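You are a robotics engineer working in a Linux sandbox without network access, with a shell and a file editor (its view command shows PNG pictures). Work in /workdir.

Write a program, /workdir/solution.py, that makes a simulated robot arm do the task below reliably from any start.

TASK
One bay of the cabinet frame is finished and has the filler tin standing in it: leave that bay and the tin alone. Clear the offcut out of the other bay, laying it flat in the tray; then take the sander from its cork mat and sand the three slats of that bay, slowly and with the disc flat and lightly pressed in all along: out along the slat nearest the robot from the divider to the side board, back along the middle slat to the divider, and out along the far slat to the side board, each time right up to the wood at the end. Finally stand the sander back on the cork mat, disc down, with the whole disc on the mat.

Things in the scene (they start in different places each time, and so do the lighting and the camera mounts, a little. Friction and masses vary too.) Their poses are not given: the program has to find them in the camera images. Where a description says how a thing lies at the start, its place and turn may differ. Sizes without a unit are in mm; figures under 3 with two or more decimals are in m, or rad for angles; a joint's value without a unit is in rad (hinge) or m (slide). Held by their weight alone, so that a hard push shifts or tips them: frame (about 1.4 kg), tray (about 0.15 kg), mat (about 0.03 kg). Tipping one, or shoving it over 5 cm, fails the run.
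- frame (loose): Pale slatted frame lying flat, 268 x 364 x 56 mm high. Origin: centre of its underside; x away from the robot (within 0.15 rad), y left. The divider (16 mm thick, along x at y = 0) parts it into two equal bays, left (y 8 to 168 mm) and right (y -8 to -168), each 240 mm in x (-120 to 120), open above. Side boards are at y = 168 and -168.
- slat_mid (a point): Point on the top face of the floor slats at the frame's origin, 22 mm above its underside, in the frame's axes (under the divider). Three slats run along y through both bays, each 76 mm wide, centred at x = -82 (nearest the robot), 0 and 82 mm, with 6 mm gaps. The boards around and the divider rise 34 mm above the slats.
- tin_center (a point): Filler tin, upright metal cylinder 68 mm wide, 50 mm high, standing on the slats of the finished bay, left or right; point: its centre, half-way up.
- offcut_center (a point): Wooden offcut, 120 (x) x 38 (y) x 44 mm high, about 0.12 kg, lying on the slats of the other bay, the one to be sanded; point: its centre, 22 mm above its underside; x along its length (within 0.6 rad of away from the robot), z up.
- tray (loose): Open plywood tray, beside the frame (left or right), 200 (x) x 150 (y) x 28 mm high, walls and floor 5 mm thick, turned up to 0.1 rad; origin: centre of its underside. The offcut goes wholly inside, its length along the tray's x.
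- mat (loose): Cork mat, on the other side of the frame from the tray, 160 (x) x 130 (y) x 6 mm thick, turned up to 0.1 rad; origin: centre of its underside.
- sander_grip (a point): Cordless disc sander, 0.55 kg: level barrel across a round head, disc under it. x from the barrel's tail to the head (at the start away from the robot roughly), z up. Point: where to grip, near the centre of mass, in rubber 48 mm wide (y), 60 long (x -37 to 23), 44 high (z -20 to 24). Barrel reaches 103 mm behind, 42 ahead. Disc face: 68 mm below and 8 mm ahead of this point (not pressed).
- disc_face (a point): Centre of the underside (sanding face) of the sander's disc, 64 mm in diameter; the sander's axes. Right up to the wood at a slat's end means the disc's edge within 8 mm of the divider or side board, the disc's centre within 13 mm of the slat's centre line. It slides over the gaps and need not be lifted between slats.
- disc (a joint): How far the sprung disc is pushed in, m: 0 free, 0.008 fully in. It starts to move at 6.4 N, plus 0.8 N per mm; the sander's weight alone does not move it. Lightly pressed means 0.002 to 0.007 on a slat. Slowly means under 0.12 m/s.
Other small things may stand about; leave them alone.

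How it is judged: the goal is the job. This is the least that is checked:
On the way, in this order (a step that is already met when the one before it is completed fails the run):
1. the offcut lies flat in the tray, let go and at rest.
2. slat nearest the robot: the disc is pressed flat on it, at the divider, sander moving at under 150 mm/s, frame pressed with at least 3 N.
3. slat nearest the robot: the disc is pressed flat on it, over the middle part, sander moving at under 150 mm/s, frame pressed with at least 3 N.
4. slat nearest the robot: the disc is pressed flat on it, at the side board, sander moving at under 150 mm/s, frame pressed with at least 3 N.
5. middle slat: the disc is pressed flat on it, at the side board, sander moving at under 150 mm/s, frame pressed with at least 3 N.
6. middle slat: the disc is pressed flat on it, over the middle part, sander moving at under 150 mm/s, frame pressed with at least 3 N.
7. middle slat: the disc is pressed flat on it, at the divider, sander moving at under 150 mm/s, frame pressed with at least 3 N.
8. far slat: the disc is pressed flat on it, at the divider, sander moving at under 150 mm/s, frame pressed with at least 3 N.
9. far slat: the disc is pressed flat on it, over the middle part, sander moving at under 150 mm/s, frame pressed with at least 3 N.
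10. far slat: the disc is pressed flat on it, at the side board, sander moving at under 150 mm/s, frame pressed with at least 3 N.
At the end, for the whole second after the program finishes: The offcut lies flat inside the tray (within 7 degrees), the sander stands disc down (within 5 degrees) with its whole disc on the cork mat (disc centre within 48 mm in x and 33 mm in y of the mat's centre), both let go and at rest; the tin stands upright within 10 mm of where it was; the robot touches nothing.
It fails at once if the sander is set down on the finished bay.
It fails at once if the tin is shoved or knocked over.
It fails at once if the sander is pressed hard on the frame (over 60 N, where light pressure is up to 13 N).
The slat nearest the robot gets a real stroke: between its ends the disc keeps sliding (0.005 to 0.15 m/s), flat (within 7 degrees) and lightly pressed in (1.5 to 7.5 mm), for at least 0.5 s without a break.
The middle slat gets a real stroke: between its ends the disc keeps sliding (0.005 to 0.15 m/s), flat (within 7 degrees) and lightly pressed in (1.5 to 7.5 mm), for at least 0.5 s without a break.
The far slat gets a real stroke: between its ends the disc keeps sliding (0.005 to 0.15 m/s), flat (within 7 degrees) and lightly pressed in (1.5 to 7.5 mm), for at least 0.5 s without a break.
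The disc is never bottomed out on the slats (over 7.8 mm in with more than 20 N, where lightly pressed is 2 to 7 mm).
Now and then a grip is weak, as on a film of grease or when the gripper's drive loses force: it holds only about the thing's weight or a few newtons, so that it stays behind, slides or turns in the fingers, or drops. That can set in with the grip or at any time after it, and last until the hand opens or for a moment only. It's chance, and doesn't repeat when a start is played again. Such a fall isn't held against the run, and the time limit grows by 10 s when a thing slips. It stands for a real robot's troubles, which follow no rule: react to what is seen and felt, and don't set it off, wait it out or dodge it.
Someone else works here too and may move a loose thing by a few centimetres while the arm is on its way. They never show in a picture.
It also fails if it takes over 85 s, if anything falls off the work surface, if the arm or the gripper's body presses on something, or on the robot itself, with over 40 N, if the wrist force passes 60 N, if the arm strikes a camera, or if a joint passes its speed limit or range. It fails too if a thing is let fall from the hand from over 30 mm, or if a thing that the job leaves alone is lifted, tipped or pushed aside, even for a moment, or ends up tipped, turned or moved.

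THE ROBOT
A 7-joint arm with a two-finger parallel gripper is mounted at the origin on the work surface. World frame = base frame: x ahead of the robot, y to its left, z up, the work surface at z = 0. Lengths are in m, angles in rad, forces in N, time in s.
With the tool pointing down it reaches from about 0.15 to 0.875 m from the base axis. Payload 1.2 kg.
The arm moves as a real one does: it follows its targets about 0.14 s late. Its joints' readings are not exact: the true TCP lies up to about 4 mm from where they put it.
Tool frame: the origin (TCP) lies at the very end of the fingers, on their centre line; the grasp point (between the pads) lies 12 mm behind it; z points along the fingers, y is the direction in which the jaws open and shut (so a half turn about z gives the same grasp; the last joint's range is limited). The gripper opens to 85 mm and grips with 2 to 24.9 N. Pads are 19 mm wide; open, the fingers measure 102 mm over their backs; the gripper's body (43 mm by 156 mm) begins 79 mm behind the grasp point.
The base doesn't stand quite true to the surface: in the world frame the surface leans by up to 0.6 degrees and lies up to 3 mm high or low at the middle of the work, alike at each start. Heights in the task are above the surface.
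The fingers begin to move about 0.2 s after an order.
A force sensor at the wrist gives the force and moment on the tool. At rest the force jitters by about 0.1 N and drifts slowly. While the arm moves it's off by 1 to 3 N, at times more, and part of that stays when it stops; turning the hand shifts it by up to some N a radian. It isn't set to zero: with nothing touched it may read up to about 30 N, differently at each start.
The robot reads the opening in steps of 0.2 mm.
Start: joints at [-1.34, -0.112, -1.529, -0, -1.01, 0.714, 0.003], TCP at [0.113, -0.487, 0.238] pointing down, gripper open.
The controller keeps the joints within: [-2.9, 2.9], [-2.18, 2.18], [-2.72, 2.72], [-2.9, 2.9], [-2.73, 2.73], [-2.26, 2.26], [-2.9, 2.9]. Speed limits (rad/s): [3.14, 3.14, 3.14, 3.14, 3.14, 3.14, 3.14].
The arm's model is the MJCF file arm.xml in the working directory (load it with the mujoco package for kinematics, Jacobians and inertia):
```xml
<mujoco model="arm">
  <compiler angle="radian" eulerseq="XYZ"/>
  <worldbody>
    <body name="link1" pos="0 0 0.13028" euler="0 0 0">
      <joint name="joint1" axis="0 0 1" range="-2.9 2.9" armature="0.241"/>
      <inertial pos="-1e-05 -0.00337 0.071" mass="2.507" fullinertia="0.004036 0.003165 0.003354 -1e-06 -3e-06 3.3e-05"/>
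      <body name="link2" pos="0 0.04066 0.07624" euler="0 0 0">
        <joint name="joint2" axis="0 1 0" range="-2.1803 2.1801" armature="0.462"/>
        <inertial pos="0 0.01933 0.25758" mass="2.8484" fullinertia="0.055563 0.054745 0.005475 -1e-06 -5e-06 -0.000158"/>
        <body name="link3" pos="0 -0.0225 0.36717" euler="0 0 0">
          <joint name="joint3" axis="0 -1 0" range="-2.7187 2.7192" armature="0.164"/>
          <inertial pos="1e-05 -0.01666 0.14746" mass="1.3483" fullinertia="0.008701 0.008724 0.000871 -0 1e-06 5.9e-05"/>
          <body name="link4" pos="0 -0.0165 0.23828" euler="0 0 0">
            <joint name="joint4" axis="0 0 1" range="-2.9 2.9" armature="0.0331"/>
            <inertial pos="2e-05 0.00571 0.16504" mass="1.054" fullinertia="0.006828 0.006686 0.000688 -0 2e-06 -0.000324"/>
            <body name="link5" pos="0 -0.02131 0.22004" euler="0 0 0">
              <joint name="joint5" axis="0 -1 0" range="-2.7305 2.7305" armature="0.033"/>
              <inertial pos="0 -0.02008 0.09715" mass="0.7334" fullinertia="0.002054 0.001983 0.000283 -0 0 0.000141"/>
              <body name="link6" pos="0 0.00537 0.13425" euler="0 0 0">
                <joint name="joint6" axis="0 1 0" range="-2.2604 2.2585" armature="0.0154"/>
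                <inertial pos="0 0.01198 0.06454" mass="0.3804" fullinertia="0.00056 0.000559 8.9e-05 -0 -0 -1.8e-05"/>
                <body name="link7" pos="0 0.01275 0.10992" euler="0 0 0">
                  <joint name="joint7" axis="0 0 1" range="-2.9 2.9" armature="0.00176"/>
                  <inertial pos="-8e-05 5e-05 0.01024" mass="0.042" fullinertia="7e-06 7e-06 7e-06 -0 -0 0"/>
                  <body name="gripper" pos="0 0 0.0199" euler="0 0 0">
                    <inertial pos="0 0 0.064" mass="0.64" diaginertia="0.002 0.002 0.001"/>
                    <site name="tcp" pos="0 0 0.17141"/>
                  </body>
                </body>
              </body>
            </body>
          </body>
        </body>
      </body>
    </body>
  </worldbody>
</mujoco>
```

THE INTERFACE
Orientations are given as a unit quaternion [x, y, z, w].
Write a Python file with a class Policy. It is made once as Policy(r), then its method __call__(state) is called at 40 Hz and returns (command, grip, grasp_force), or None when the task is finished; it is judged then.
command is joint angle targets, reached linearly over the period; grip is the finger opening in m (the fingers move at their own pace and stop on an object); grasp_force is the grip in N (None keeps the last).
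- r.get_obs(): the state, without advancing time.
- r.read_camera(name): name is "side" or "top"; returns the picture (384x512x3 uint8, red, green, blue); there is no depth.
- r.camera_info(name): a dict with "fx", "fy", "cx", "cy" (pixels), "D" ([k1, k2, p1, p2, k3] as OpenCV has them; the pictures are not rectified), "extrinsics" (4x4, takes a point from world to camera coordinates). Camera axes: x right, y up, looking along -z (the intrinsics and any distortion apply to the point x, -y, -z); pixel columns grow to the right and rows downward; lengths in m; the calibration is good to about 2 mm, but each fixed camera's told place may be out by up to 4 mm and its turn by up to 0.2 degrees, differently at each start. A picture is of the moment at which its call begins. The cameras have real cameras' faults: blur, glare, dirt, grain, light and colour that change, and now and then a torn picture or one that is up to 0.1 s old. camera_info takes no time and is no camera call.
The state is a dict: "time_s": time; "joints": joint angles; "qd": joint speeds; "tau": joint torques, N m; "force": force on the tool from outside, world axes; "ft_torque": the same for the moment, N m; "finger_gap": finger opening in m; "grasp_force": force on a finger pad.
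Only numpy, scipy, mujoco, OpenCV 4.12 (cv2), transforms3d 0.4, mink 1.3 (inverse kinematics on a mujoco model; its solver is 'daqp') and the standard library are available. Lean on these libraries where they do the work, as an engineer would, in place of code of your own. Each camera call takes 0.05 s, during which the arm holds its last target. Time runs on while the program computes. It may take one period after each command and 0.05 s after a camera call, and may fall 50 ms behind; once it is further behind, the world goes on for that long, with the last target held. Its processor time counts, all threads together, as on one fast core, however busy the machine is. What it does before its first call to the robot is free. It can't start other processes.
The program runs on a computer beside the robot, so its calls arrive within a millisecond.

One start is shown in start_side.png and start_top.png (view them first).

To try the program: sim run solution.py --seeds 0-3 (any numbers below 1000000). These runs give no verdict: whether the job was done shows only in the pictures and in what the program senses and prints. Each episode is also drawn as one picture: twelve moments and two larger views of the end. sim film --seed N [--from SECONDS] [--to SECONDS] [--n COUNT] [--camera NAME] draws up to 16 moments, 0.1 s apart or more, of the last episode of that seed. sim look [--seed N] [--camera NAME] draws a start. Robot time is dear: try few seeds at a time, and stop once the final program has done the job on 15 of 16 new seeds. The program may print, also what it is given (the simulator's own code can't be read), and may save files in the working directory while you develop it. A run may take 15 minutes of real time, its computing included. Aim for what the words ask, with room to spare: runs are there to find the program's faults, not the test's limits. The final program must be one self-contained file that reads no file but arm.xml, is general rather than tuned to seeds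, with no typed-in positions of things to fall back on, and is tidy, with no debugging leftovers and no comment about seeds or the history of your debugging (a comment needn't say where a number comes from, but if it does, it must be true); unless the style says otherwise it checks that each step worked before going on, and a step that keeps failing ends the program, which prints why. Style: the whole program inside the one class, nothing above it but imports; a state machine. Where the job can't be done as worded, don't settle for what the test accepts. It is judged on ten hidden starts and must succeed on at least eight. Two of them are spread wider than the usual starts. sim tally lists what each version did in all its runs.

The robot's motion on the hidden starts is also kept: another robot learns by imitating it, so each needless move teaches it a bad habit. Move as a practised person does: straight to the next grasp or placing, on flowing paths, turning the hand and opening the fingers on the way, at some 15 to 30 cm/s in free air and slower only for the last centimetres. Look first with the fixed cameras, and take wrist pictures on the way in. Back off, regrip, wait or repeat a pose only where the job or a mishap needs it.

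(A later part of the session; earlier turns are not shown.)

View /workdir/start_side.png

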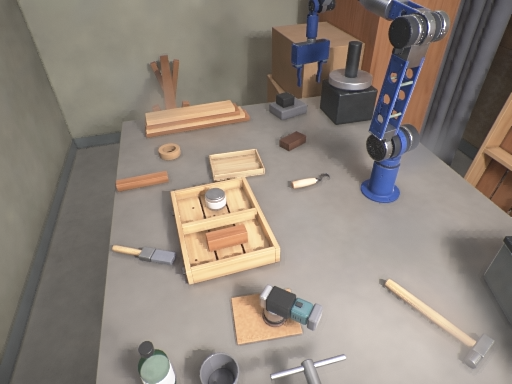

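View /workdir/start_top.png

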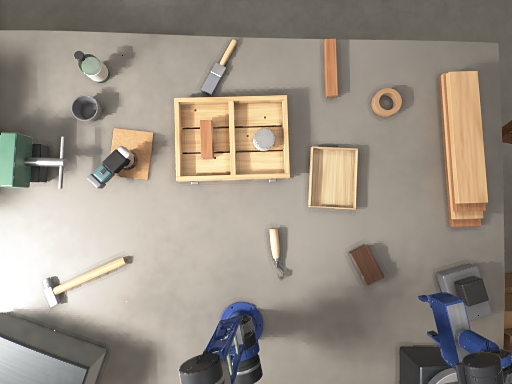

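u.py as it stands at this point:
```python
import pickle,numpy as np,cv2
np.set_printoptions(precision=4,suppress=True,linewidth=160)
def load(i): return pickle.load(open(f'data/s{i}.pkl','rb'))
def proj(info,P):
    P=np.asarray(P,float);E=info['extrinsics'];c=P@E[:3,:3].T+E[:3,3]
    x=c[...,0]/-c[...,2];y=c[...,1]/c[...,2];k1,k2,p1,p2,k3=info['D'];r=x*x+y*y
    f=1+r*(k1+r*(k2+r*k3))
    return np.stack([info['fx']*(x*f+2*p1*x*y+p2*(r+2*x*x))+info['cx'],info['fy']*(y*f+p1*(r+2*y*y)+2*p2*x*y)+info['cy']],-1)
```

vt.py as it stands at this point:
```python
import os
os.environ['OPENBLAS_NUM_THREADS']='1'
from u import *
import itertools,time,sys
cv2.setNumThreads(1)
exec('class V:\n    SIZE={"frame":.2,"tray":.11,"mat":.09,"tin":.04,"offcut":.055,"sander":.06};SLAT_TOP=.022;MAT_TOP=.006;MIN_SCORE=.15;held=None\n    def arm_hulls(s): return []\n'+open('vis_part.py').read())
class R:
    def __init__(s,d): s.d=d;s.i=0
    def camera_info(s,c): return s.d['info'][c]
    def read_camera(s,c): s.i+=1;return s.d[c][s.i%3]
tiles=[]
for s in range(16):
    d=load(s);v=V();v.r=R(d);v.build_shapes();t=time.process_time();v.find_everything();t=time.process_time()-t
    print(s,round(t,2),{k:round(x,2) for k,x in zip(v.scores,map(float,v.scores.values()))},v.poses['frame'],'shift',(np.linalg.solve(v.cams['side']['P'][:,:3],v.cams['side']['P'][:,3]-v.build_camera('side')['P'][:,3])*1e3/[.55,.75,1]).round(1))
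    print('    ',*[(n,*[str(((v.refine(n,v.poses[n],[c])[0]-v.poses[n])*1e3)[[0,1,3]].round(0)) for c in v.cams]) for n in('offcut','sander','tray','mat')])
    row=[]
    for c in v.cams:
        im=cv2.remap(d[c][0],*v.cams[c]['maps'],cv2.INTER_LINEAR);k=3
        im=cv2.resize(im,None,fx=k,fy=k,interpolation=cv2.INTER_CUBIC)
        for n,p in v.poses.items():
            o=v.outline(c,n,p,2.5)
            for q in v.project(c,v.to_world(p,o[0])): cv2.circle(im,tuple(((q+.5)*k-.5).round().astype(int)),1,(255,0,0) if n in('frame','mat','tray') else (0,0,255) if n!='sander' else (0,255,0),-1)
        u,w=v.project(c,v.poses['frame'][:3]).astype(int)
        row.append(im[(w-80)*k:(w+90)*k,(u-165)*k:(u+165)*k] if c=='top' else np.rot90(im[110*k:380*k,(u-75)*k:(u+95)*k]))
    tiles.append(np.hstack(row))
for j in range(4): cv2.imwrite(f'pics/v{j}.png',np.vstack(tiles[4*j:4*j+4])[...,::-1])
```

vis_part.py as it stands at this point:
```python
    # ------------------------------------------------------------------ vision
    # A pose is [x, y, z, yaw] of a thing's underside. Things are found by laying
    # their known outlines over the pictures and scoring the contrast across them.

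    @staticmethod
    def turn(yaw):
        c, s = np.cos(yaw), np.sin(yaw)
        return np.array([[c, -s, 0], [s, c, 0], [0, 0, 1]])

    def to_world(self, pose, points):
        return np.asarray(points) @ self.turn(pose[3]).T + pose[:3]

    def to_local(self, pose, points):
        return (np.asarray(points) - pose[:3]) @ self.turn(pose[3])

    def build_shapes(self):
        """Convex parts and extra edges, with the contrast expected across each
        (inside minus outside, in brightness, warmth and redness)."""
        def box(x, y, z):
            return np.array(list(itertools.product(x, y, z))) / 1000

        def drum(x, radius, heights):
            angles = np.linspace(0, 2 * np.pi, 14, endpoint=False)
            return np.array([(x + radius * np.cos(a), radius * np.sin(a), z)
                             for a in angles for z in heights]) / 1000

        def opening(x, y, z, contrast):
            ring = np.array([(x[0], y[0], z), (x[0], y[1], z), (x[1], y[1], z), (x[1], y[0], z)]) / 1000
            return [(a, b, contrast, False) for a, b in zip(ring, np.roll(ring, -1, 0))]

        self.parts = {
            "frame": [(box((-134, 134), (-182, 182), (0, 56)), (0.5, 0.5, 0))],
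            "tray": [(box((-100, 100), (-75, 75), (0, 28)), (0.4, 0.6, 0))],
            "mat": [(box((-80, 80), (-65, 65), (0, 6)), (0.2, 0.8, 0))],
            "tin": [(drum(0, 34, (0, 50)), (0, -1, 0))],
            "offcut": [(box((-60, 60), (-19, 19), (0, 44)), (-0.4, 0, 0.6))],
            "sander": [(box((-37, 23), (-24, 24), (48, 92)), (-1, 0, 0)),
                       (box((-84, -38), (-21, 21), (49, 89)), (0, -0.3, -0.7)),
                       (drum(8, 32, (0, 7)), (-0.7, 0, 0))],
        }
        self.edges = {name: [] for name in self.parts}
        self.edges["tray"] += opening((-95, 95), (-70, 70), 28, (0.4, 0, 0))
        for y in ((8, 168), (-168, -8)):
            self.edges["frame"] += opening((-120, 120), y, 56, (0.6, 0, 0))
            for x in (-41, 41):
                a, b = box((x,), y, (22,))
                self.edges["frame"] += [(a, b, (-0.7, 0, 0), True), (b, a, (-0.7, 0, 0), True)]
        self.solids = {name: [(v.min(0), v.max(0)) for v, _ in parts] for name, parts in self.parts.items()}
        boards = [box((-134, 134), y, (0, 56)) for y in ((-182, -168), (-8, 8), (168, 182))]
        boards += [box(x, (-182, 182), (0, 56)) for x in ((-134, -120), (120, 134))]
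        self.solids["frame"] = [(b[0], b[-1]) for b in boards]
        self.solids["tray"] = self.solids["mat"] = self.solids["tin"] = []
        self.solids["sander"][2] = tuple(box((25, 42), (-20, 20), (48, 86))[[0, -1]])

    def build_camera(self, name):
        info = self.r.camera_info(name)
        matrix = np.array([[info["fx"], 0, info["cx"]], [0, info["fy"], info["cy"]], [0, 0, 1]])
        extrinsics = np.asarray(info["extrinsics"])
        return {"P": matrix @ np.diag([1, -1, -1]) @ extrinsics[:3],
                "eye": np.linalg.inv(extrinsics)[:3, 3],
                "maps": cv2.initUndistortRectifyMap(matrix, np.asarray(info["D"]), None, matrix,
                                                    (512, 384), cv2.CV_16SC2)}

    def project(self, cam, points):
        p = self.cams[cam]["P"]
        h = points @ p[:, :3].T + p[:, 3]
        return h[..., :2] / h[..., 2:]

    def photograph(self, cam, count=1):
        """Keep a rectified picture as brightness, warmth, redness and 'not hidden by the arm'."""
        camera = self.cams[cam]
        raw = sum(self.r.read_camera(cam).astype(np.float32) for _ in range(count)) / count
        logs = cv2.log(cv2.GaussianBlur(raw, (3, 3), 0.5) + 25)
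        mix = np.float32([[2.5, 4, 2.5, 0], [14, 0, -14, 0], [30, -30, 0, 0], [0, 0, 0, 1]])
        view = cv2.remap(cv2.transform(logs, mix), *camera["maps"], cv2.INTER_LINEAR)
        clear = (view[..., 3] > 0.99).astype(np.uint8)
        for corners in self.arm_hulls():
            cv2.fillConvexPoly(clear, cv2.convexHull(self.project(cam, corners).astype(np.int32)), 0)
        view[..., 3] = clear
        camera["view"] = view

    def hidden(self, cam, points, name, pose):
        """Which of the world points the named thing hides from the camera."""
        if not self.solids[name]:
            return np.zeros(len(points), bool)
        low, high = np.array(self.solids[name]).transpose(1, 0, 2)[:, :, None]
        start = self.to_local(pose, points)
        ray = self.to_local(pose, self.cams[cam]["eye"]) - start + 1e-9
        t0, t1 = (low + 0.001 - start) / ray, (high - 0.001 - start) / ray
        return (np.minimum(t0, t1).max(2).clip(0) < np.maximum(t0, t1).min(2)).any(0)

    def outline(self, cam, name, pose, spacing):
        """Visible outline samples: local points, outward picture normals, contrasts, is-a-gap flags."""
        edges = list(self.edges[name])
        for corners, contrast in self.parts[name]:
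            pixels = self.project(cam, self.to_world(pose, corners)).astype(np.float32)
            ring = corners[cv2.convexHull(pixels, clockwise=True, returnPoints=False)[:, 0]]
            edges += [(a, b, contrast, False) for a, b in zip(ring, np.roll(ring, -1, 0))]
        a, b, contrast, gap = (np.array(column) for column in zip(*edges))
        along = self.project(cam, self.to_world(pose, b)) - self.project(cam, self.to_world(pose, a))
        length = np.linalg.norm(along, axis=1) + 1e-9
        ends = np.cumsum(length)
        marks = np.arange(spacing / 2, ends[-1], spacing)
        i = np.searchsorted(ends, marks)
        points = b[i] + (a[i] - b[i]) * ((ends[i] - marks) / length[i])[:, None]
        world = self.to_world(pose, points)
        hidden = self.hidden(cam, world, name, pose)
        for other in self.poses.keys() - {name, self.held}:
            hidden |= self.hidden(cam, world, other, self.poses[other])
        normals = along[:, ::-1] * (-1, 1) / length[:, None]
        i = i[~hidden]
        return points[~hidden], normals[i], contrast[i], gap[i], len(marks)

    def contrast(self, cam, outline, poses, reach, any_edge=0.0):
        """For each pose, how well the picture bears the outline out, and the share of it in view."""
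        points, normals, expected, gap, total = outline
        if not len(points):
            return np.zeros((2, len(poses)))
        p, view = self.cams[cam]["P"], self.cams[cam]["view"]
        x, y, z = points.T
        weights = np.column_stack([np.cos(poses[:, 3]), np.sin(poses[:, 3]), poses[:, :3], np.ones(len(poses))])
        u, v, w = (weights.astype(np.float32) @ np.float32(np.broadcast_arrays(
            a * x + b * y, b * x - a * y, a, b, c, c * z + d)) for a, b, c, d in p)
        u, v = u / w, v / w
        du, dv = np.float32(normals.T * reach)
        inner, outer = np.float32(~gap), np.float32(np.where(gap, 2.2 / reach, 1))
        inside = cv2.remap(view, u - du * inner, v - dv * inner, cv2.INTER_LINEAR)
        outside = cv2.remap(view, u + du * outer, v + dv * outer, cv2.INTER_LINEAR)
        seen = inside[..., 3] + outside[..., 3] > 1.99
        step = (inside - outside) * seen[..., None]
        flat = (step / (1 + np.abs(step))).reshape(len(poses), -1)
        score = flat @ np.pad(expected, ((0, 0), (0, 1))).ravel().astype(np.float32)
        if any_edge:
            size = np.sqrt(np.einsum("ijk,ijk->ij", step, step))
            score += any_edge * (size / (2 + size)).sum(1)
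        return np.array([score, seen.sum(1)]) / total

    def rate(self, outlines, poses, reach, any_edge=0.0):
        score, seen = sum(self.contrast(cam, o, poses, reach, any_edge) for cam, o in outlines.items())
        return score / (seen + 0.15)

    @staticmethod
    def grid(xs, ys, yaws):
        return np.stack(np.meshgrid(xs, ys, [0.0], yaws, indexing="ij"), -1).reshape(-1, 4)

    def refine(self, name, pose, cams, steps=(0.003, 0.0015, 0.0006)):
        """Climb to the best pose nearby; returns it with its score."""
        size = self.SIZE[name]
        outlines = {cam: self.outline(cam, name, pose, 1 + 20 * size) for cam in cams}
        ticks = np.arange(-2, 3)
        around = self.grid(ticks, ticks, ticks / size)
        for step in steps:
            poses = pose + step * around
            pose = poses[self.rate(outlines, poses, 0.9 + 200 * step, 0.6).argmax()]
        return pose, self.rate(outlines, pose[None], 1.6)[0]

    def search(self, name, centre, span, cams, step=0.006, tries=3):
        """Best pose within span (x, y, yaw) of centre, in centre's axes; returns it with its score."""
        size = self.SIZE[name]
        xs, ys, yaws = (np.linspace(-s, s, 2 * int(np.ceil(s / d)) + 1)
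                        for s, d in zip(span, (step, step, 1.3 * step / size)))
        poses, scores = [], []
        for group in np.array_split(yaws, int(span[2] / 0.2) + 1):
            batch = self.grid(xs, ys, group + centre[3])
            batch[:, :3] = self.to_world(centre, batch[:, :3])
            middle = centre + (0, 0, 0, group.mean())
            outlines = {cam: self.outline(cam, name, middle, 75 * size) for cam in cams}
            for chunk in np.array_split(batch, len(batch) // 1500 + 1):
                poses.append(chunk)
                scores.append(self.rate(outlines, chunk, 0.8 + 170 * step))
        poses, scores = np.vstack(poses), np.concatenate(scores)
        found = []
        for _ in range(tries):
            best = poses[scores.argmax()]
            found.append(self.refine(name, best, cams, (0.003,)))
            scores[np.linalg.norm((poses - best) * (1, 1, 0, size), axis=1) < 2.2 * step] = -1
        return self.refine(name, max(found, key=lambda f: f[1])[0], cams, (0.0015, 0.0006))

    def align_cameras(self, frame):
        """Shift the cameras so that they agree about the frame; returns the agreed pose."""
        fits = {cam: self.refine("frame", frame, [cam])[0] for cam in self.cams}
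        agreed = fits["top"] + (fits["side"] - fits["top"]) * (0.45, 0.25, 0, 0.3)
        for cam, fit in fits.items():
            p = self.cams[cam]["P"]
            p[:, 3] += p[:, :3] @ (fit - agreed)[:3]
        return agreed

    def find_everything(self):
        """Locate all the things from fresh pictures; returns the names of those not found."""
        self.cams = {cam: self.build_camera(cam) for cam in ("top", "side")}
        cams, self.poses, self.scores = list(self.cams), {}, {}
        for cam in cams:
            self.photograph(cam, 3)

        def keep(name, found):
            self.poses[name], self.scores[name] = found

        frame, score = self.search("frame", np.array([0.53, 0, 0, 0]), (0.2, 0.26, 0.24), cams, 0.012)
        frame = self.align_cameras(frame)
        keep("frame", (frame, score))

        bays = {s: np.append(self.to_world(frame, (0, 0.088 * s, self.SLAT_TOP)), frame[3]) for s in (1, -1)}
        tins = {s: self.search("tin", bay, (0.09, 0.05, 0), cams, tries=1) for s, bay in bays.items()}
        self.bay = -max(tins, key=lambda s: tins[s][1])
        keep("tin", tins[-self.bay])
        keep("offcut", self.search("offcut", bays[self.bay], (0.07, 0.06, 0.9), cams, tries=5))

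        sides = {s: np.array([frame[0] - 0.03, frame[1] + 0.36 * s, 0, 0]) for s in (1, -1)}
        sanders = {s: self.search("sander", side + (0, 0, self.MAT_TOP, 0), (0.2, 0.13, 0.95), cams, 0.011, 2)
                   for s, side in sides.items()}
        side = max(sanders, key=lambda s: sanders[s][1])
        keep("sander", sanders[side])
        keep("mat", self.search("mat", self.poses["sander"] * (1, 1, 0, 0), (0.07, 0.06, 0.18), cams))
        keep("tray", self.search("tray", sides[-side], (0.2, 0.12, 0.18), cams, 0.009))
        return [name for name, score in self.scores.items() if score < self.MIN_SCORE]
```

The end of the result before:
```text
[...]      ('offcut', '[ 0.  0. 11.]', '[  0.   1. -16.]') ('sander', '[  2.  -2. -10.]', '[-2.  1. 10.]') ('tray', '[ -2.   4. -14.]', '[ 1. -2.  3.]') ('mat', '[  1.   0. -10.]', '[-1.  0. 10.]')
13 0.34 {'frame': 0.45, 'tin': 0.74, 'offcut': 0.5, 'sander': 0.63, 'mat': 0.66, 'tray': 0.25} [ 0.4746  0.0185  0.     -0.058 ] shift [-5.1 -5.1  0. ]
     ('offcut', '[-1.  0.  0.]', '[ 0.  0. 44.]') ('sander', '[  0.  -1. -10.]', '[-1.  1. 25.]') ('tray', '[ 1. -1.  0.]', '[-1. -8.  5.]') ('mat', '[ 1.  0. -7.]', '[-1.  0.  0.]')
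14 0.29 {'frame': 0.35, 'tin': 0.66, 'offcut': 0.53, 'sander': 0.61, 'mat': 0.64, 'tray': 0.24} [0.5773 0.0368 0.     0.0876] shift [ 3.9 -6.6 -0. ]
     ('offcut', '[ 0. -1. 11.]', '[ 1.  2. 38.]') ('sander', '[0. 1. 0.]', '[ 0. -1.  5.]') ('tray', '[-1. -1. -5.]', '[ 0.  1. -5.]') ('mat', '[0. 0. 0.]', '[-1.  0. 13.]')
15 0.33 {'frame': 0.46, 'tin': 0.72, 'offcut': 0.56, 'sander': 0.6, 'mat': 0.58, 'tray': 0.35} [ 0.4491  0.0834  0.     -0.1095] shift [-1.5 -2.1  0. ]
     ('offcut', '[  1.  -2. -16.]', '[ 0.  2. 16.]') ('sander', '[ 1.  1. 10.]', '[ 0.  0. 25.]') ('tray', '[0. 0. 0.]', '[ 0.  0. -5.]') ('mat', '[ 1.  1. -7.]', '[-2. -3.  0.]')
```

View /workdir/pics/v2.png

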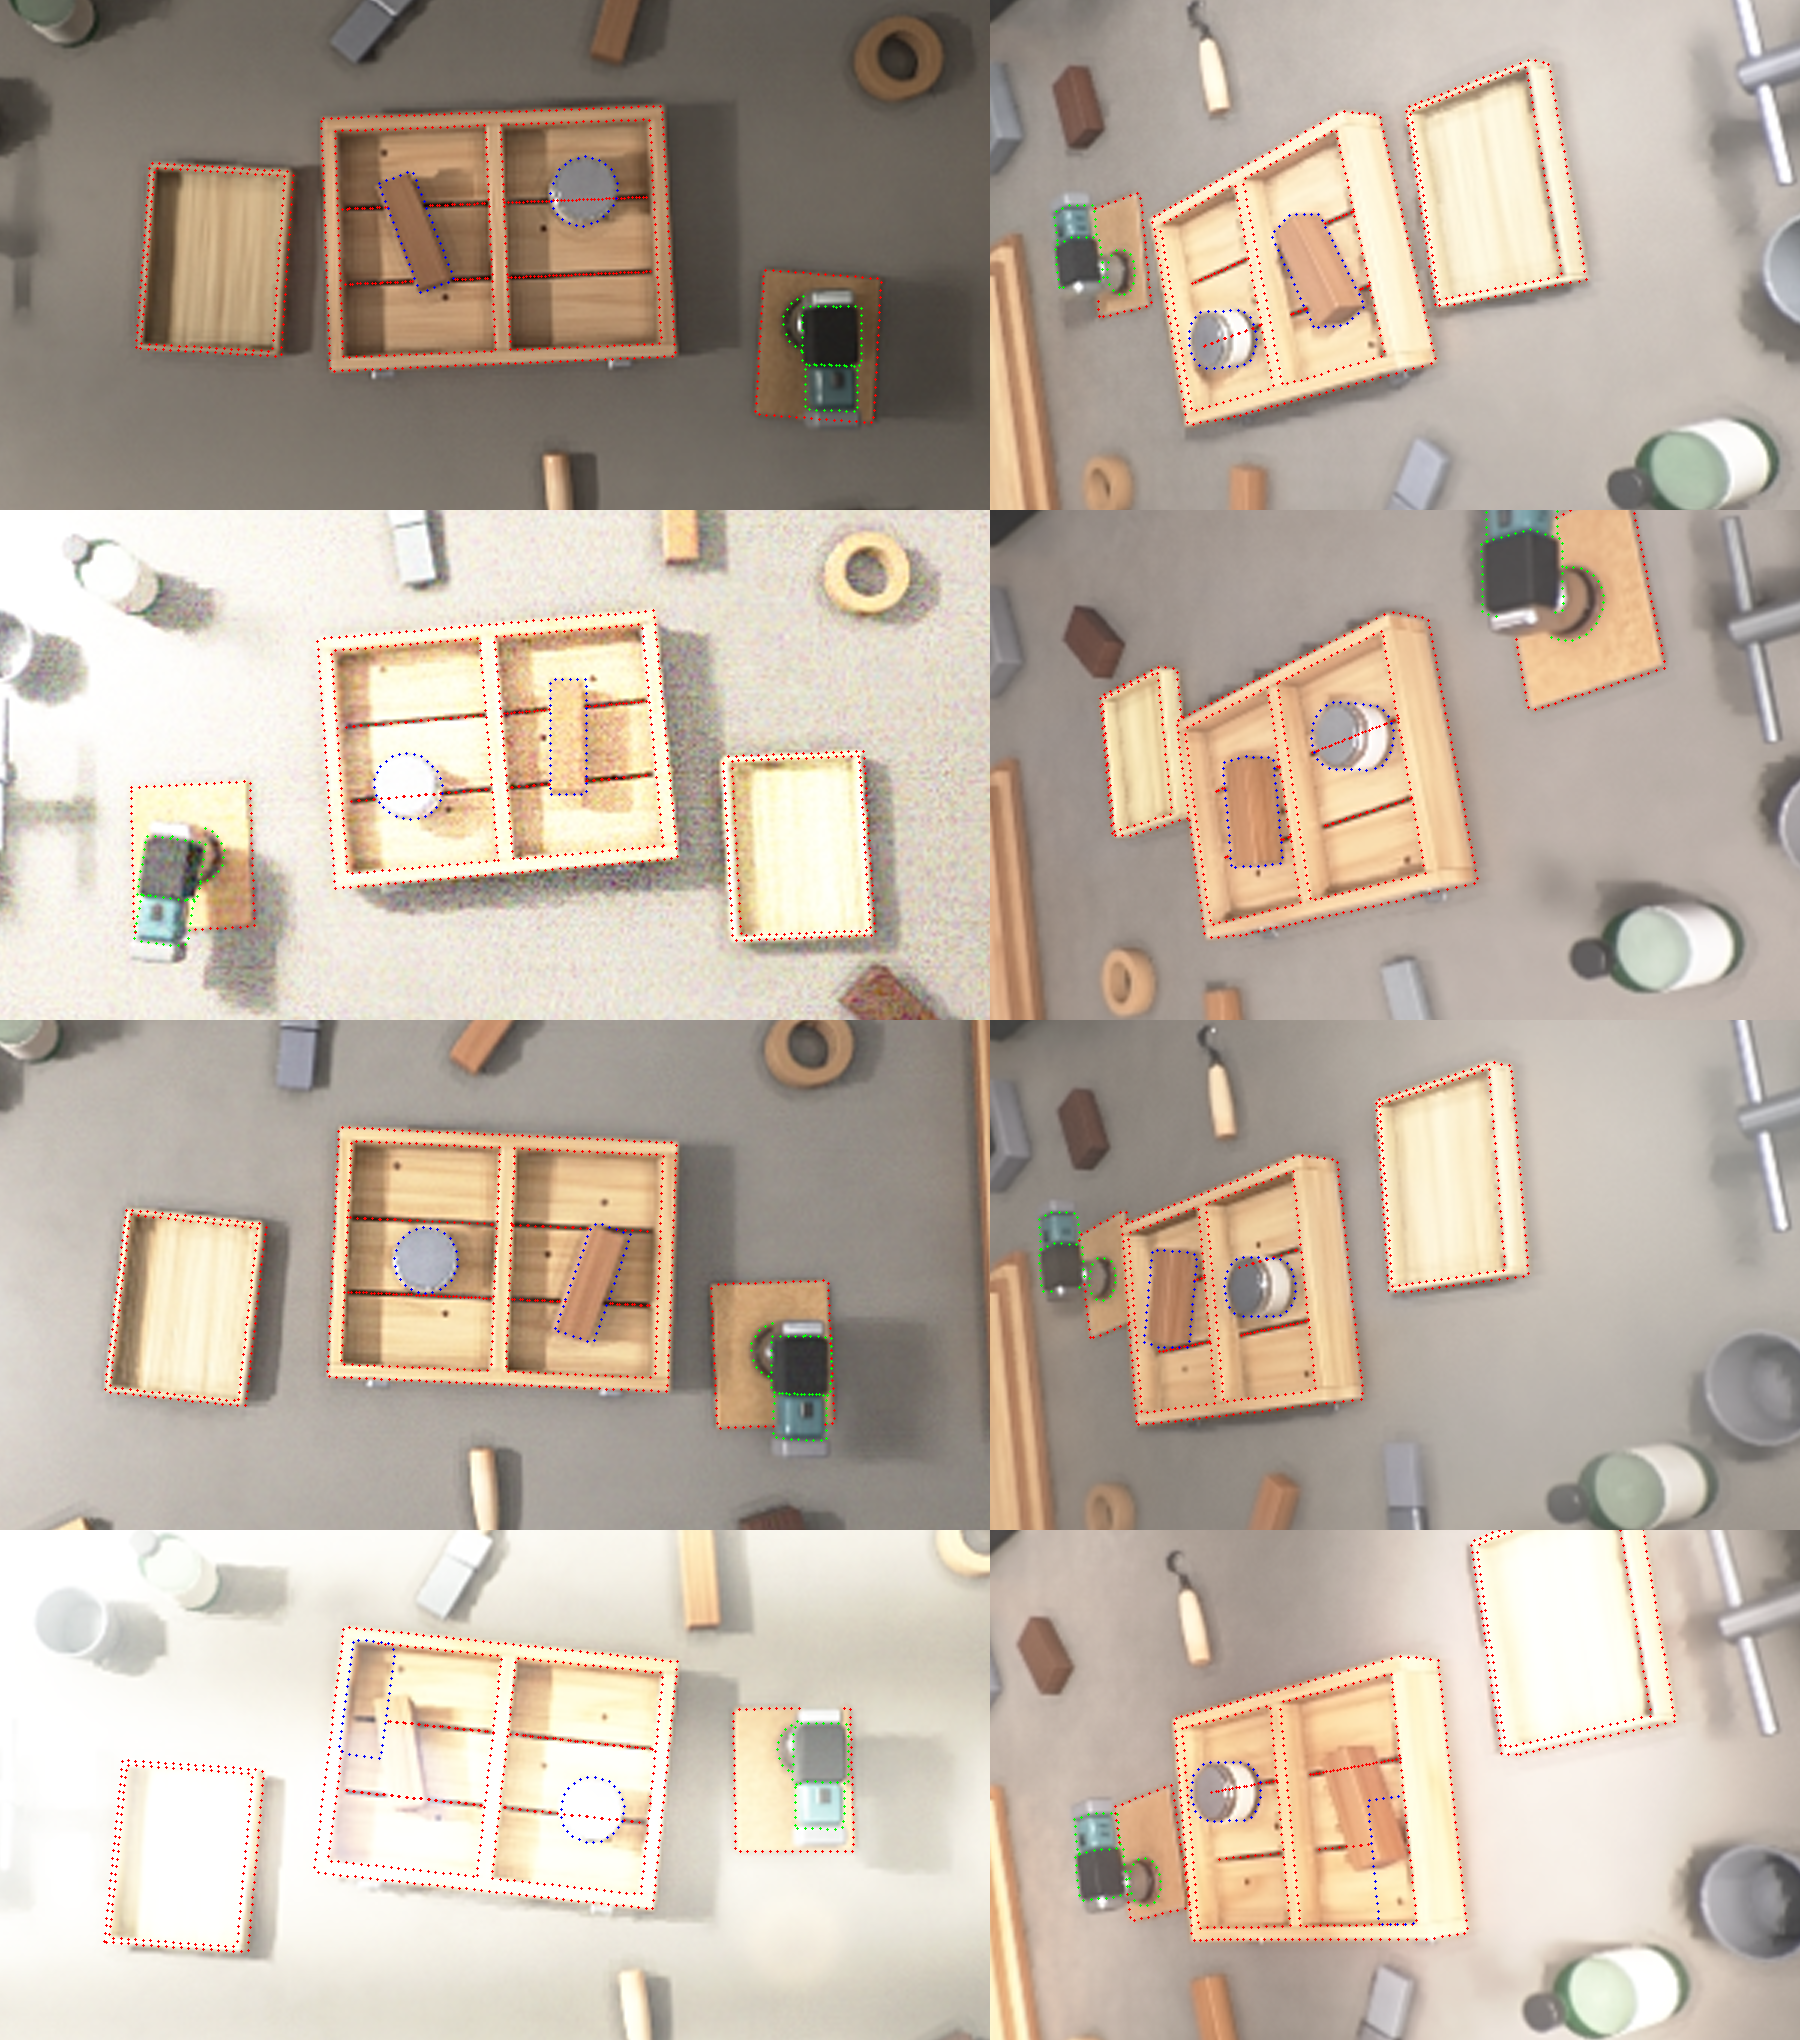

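```bash
cd /workdir; python - <<'E'
s=open('vis_part.py').read()
s=s.replace('def opening(x, y, z, contrast):','def opening(x, y, z, contrast, thin=False):').replace('return [(a, b, contrast, False) for a, b in zip(ring, np.roll(ring, -1, 0))]','return [(a, b, contrast, thin) for a, b in zip(ring, np.roll(ring, -1, 0))]')
s=s.replace('opening((-95, 95), (-70, 70), 28, (0.4, 0, 0))','opening((-97.5, 97.5), (-72.5, 72.5), 28, (0.7, 0, 0), thin=True)')
s=s.replace('return score / (seen + 0.15)','return 2 * score / (seen + len(outlines))')
open('vis_part.py','w').write(s)
E
cat > vm.py <<'E'
import os
os.environ['OPENBLAS_NUM_THREADS']='1'
from u import *
import itertools,time,sys
cv2.setNumThreads(1)
src=open('vis_part.py').read()
class R:
    def __init__(s,d): s.d=d;s.i=0
    def camera_info(s,c): return s.d['info'][c]
    def read_camera(s,c): s.i+=1;return s.d[c][s.i%3]
hl=('logs = cv2.log(cv2.GaussianBlur(raw, (3, 3), 0.5) + 25)','raw=cv2.GaussianBlur(raw, (3, 3), 0.5);logs=.8*cv2.log(raw+25)-.25*cv2.log(290-raw)')
var={'base':[], 'hl':[hl],'inv':[('[30, -30, 0, 0]','[40, -55, 15, 0]')],'inv2':[('[30, -30, 0, 0]','[44, -50, 10, 0]')],'hlinv':[hl,('[30, -30, 0, 0]','[40, -55, 15, 0]')],'hlred':[hl,('(-0.4, 0, 0.6)','(-0.25, 0, 0.75)')]}
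for k,reps in var.items():
  t=src
  for a,b in reps: assert a in t; t=t.replace(a,b)
  exec('class V:\n    SIZE={"frame":.2,"tray":.11,"mat":.09,"tin":.04,"offcut":.055,"sander":.06};SLAT_TOP=.022;MAT_TOP=.006;MIN_SCORE=.15;held=None\n    def arm_hulls(s): return []\n'+t)
  out=[]
  for s in range(16):
    d=load(s);v=V();v.r=R(d);v.build_shapes();v.find_everything()
    f=v.poses['frame'];p=v.poses['offcut'];row=[]
    G=v.grid(np.arange(-.06,.061,.005),v.bay*np.arange(.028,.15,.004),[0]);G[:,2]=.022;G[:,:3]=v.to_world(f,G[:,:3])
    for cams in(['top','side'],['top'],['side']):
      a=b=0
      for yaw in np.arange(-.8,.81,.1):
        G[:,3]=yaw;m=G.mean(0);sc=v.rate({c:v.outline(c,'offcut',m,3) for c in cams},G,1.7)
        dd=np.linalg.norm((G-p)*[.6,1,0,.055],axis=1);a=max(a,sc[dd<.01].max(initial=0));b=max(b,sc[dd>.02].max())
      row.append(b/a)
    out.append(row+[v.scores['tray'],v.scores['frame']])
    if s==11:print(k,v.to_local(f,p[:3]),p[3])
  print(np.array(out).T.round(2))
E
python vm.py
```

```text
base [0.0591 0.149  0.022 ] -0.12490909090909079
[[0.73 0.85 0.74 0.72 0.76 0.71 0.93 0.66 0.74 0.92 0.8  1.2  0.88 0.67 0.73 0.66]
 [1.11 0.85 1.06 1.17 0.79 0.73 0.83 1.29 1.02 1.86 1.14 0.98 0.91 0.84 0.77 0.7 ]
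 [0.84 0.83 0.95 0.84 0.9  0.82 0.84 0.8  0.95 0.83 0.84 7.02 0.97 0.76 0.83 0.74]
 [0.41 0.43 0.43 0.4  0.31 0.3  0.4  0.39 0.39 0.29 0.42 0.17 0.48 0.4  0.33 0.49]
 [0.42 0.36 0.48 0.46 0.45 0.39 0.43 0.41 0.44 0.36 0.46 0.2  0.48 0.48 0.38 0.49]]
hl [0.0597 0.1491 0.022 ] -0.12400909090909079
[[ 0.69  0.79  0.61  0.7   0.7   0.69  0.85  0.7   0.66  0.77  0.77  1.33  0.71  0.68  0.72  0.62]
 [ 0.67  0.79  0.64  0.81  0.53  0.7   0.8   0.85  0.56  1.68  0.66  1.06  0.82  0.6   0.61  0.54]
 [ 0.81  0.85  0.89  0.92  0.87  0.83  0.98  0.83  0.92  0.85  0.83 10.47  0.71  0.75  0.87  0.72]
 [ 0.46  0.51  0.49  0.45  0.45  0.4   0.48  0.49  0.5   0.42  0.52  0.3   0.55  0.41  0.43  0.52]
 [ 0.46  0.42  0.51  0.51  0.48  0.47  0.5   0.49  0.48  0.43  0.49  0.29  0.51  0.52  0.44  0.52]]
inv [0.0591 0.149  0.022 ] -0.11399999999999988
[[0.72 0.85 0.71 0.74 0.78 0.68 0.93 0.65 0.75 1.   0.84 1.18 0.86 0.72 0.72 0.65]
 [1.1  0.85 1.04 1.11 0.8  0.67 0.86 1.18 1.03 1.64 1.11 1.   0.92 0.84 0.79 0.71]
 [0.87 0.84 0.88 0.85 0.92 0.78 0.81 0.81 0.93 1.47 0.86 5.26 0.94 0.75 0.82 0.74]
 [0.41 0.43 0.43 0.4  0.31 0.3  0.39 0.4  0.39 0.29 0.42 0.17 0.47 0.4  0.33 0.49]
 [0.42 0.36 0.48 0.46 0.45 0.39 0.43 0.41 0.44 0.36 0.46 0.2  0.48 0.48 0.38 0.49]]
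inv2 [0.0591 0.149  0.022 ] -0.12490909090909079
[[0.72 0.83 0.65 0.73 0.74 0.66 0.96 0.66 0.66 0.93 0.81 1.23 0.72 0.68 0.7  0.62]
 [0.97 0.83 0.84 1.06 0.58 0.68 0.87 1.06 0.56 2.04 0.87 0.99 0.82 0.62 0.69 0.56]
 [0.85 0.84 0.87 0.86 0.91 0.77 0.86 0.8  0.92 0.86 0.85 6.01 0.72 0.76 0.84 0.73]
 [0.41 0.43 0.43 0.4  0.31 0.3  0.39 0.4  0.39 0.3  0.42 0.17 0.47 0.4  0.33 0.49]
 [0.42 0.36 0.48 0.46 0.45 0.39 0.43 0.41 0.44 0.36 0.46 0.2  0.48 0.48 0.38 0.49]]
hlinv [0.    0.148 0.022] -0.039524025974025864
[[0.7  0.82 0.63 0.73 0.72 0.7  0.92 0.7  0.7  0.89 0.81 1.39 0.74 0.7  0.73 0.64]
 [0.74 0.83 0.74 0.91 0.53 0.67 0.88 0.86 0.55 1.97 0.73 1.24 0.83 0.66 0.67 0.57]
 [0.84 0.86 0.86 0.9  0.88 0.81 0.98 0.84 0.95 0.88 0.86 2.55 0.76 0.77 0.88 0.76]
 [0.46 0.51 0.49 0.45 0.45 0.41 0.48 0.49 0.5  0.42 0.52 0.3  0.55 0.41 0.43 0.52]
 [0.46 0.42 0.51 0.51 0.48 0.47 0.5  0.49 0.48 0.43 0.49 0.29 0.51 0.52 0.44 0.52]]
hlred [0.003  0.0995 0.022 ] 0.10586103896103906
[[0.67 0.76 0.59 0.7  0.71 0.68 0.79 0.69 0.67 0.7  0.71 0.9  0.65 0.65 0.74 0.64]
 [0.68 0.74 0.57 0.73 0.61 0.69 0.75 0.67 0.59 1.47 0.63 1.71 0.72 0.6  0.56 0.59]
 [0.8  0.86 0.81 0.96 0.84 0.82 0.92 0.85 0.85 0.86 0.83 0.79 0.64 0.78 0.9  0.72]
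 [0.46 0.51 0.49 0.45 0.45 0.4  0.48 0.49 0.5  0.42 0.52 0.3  0.55 0.41 0.43 0.52]
 [0.46 0.42 0.51 0.51 0.48 0.47 0.5  0.49 0.48 0.43 0.49 0.29 0.51 0.52 0.44 0.52]]
```

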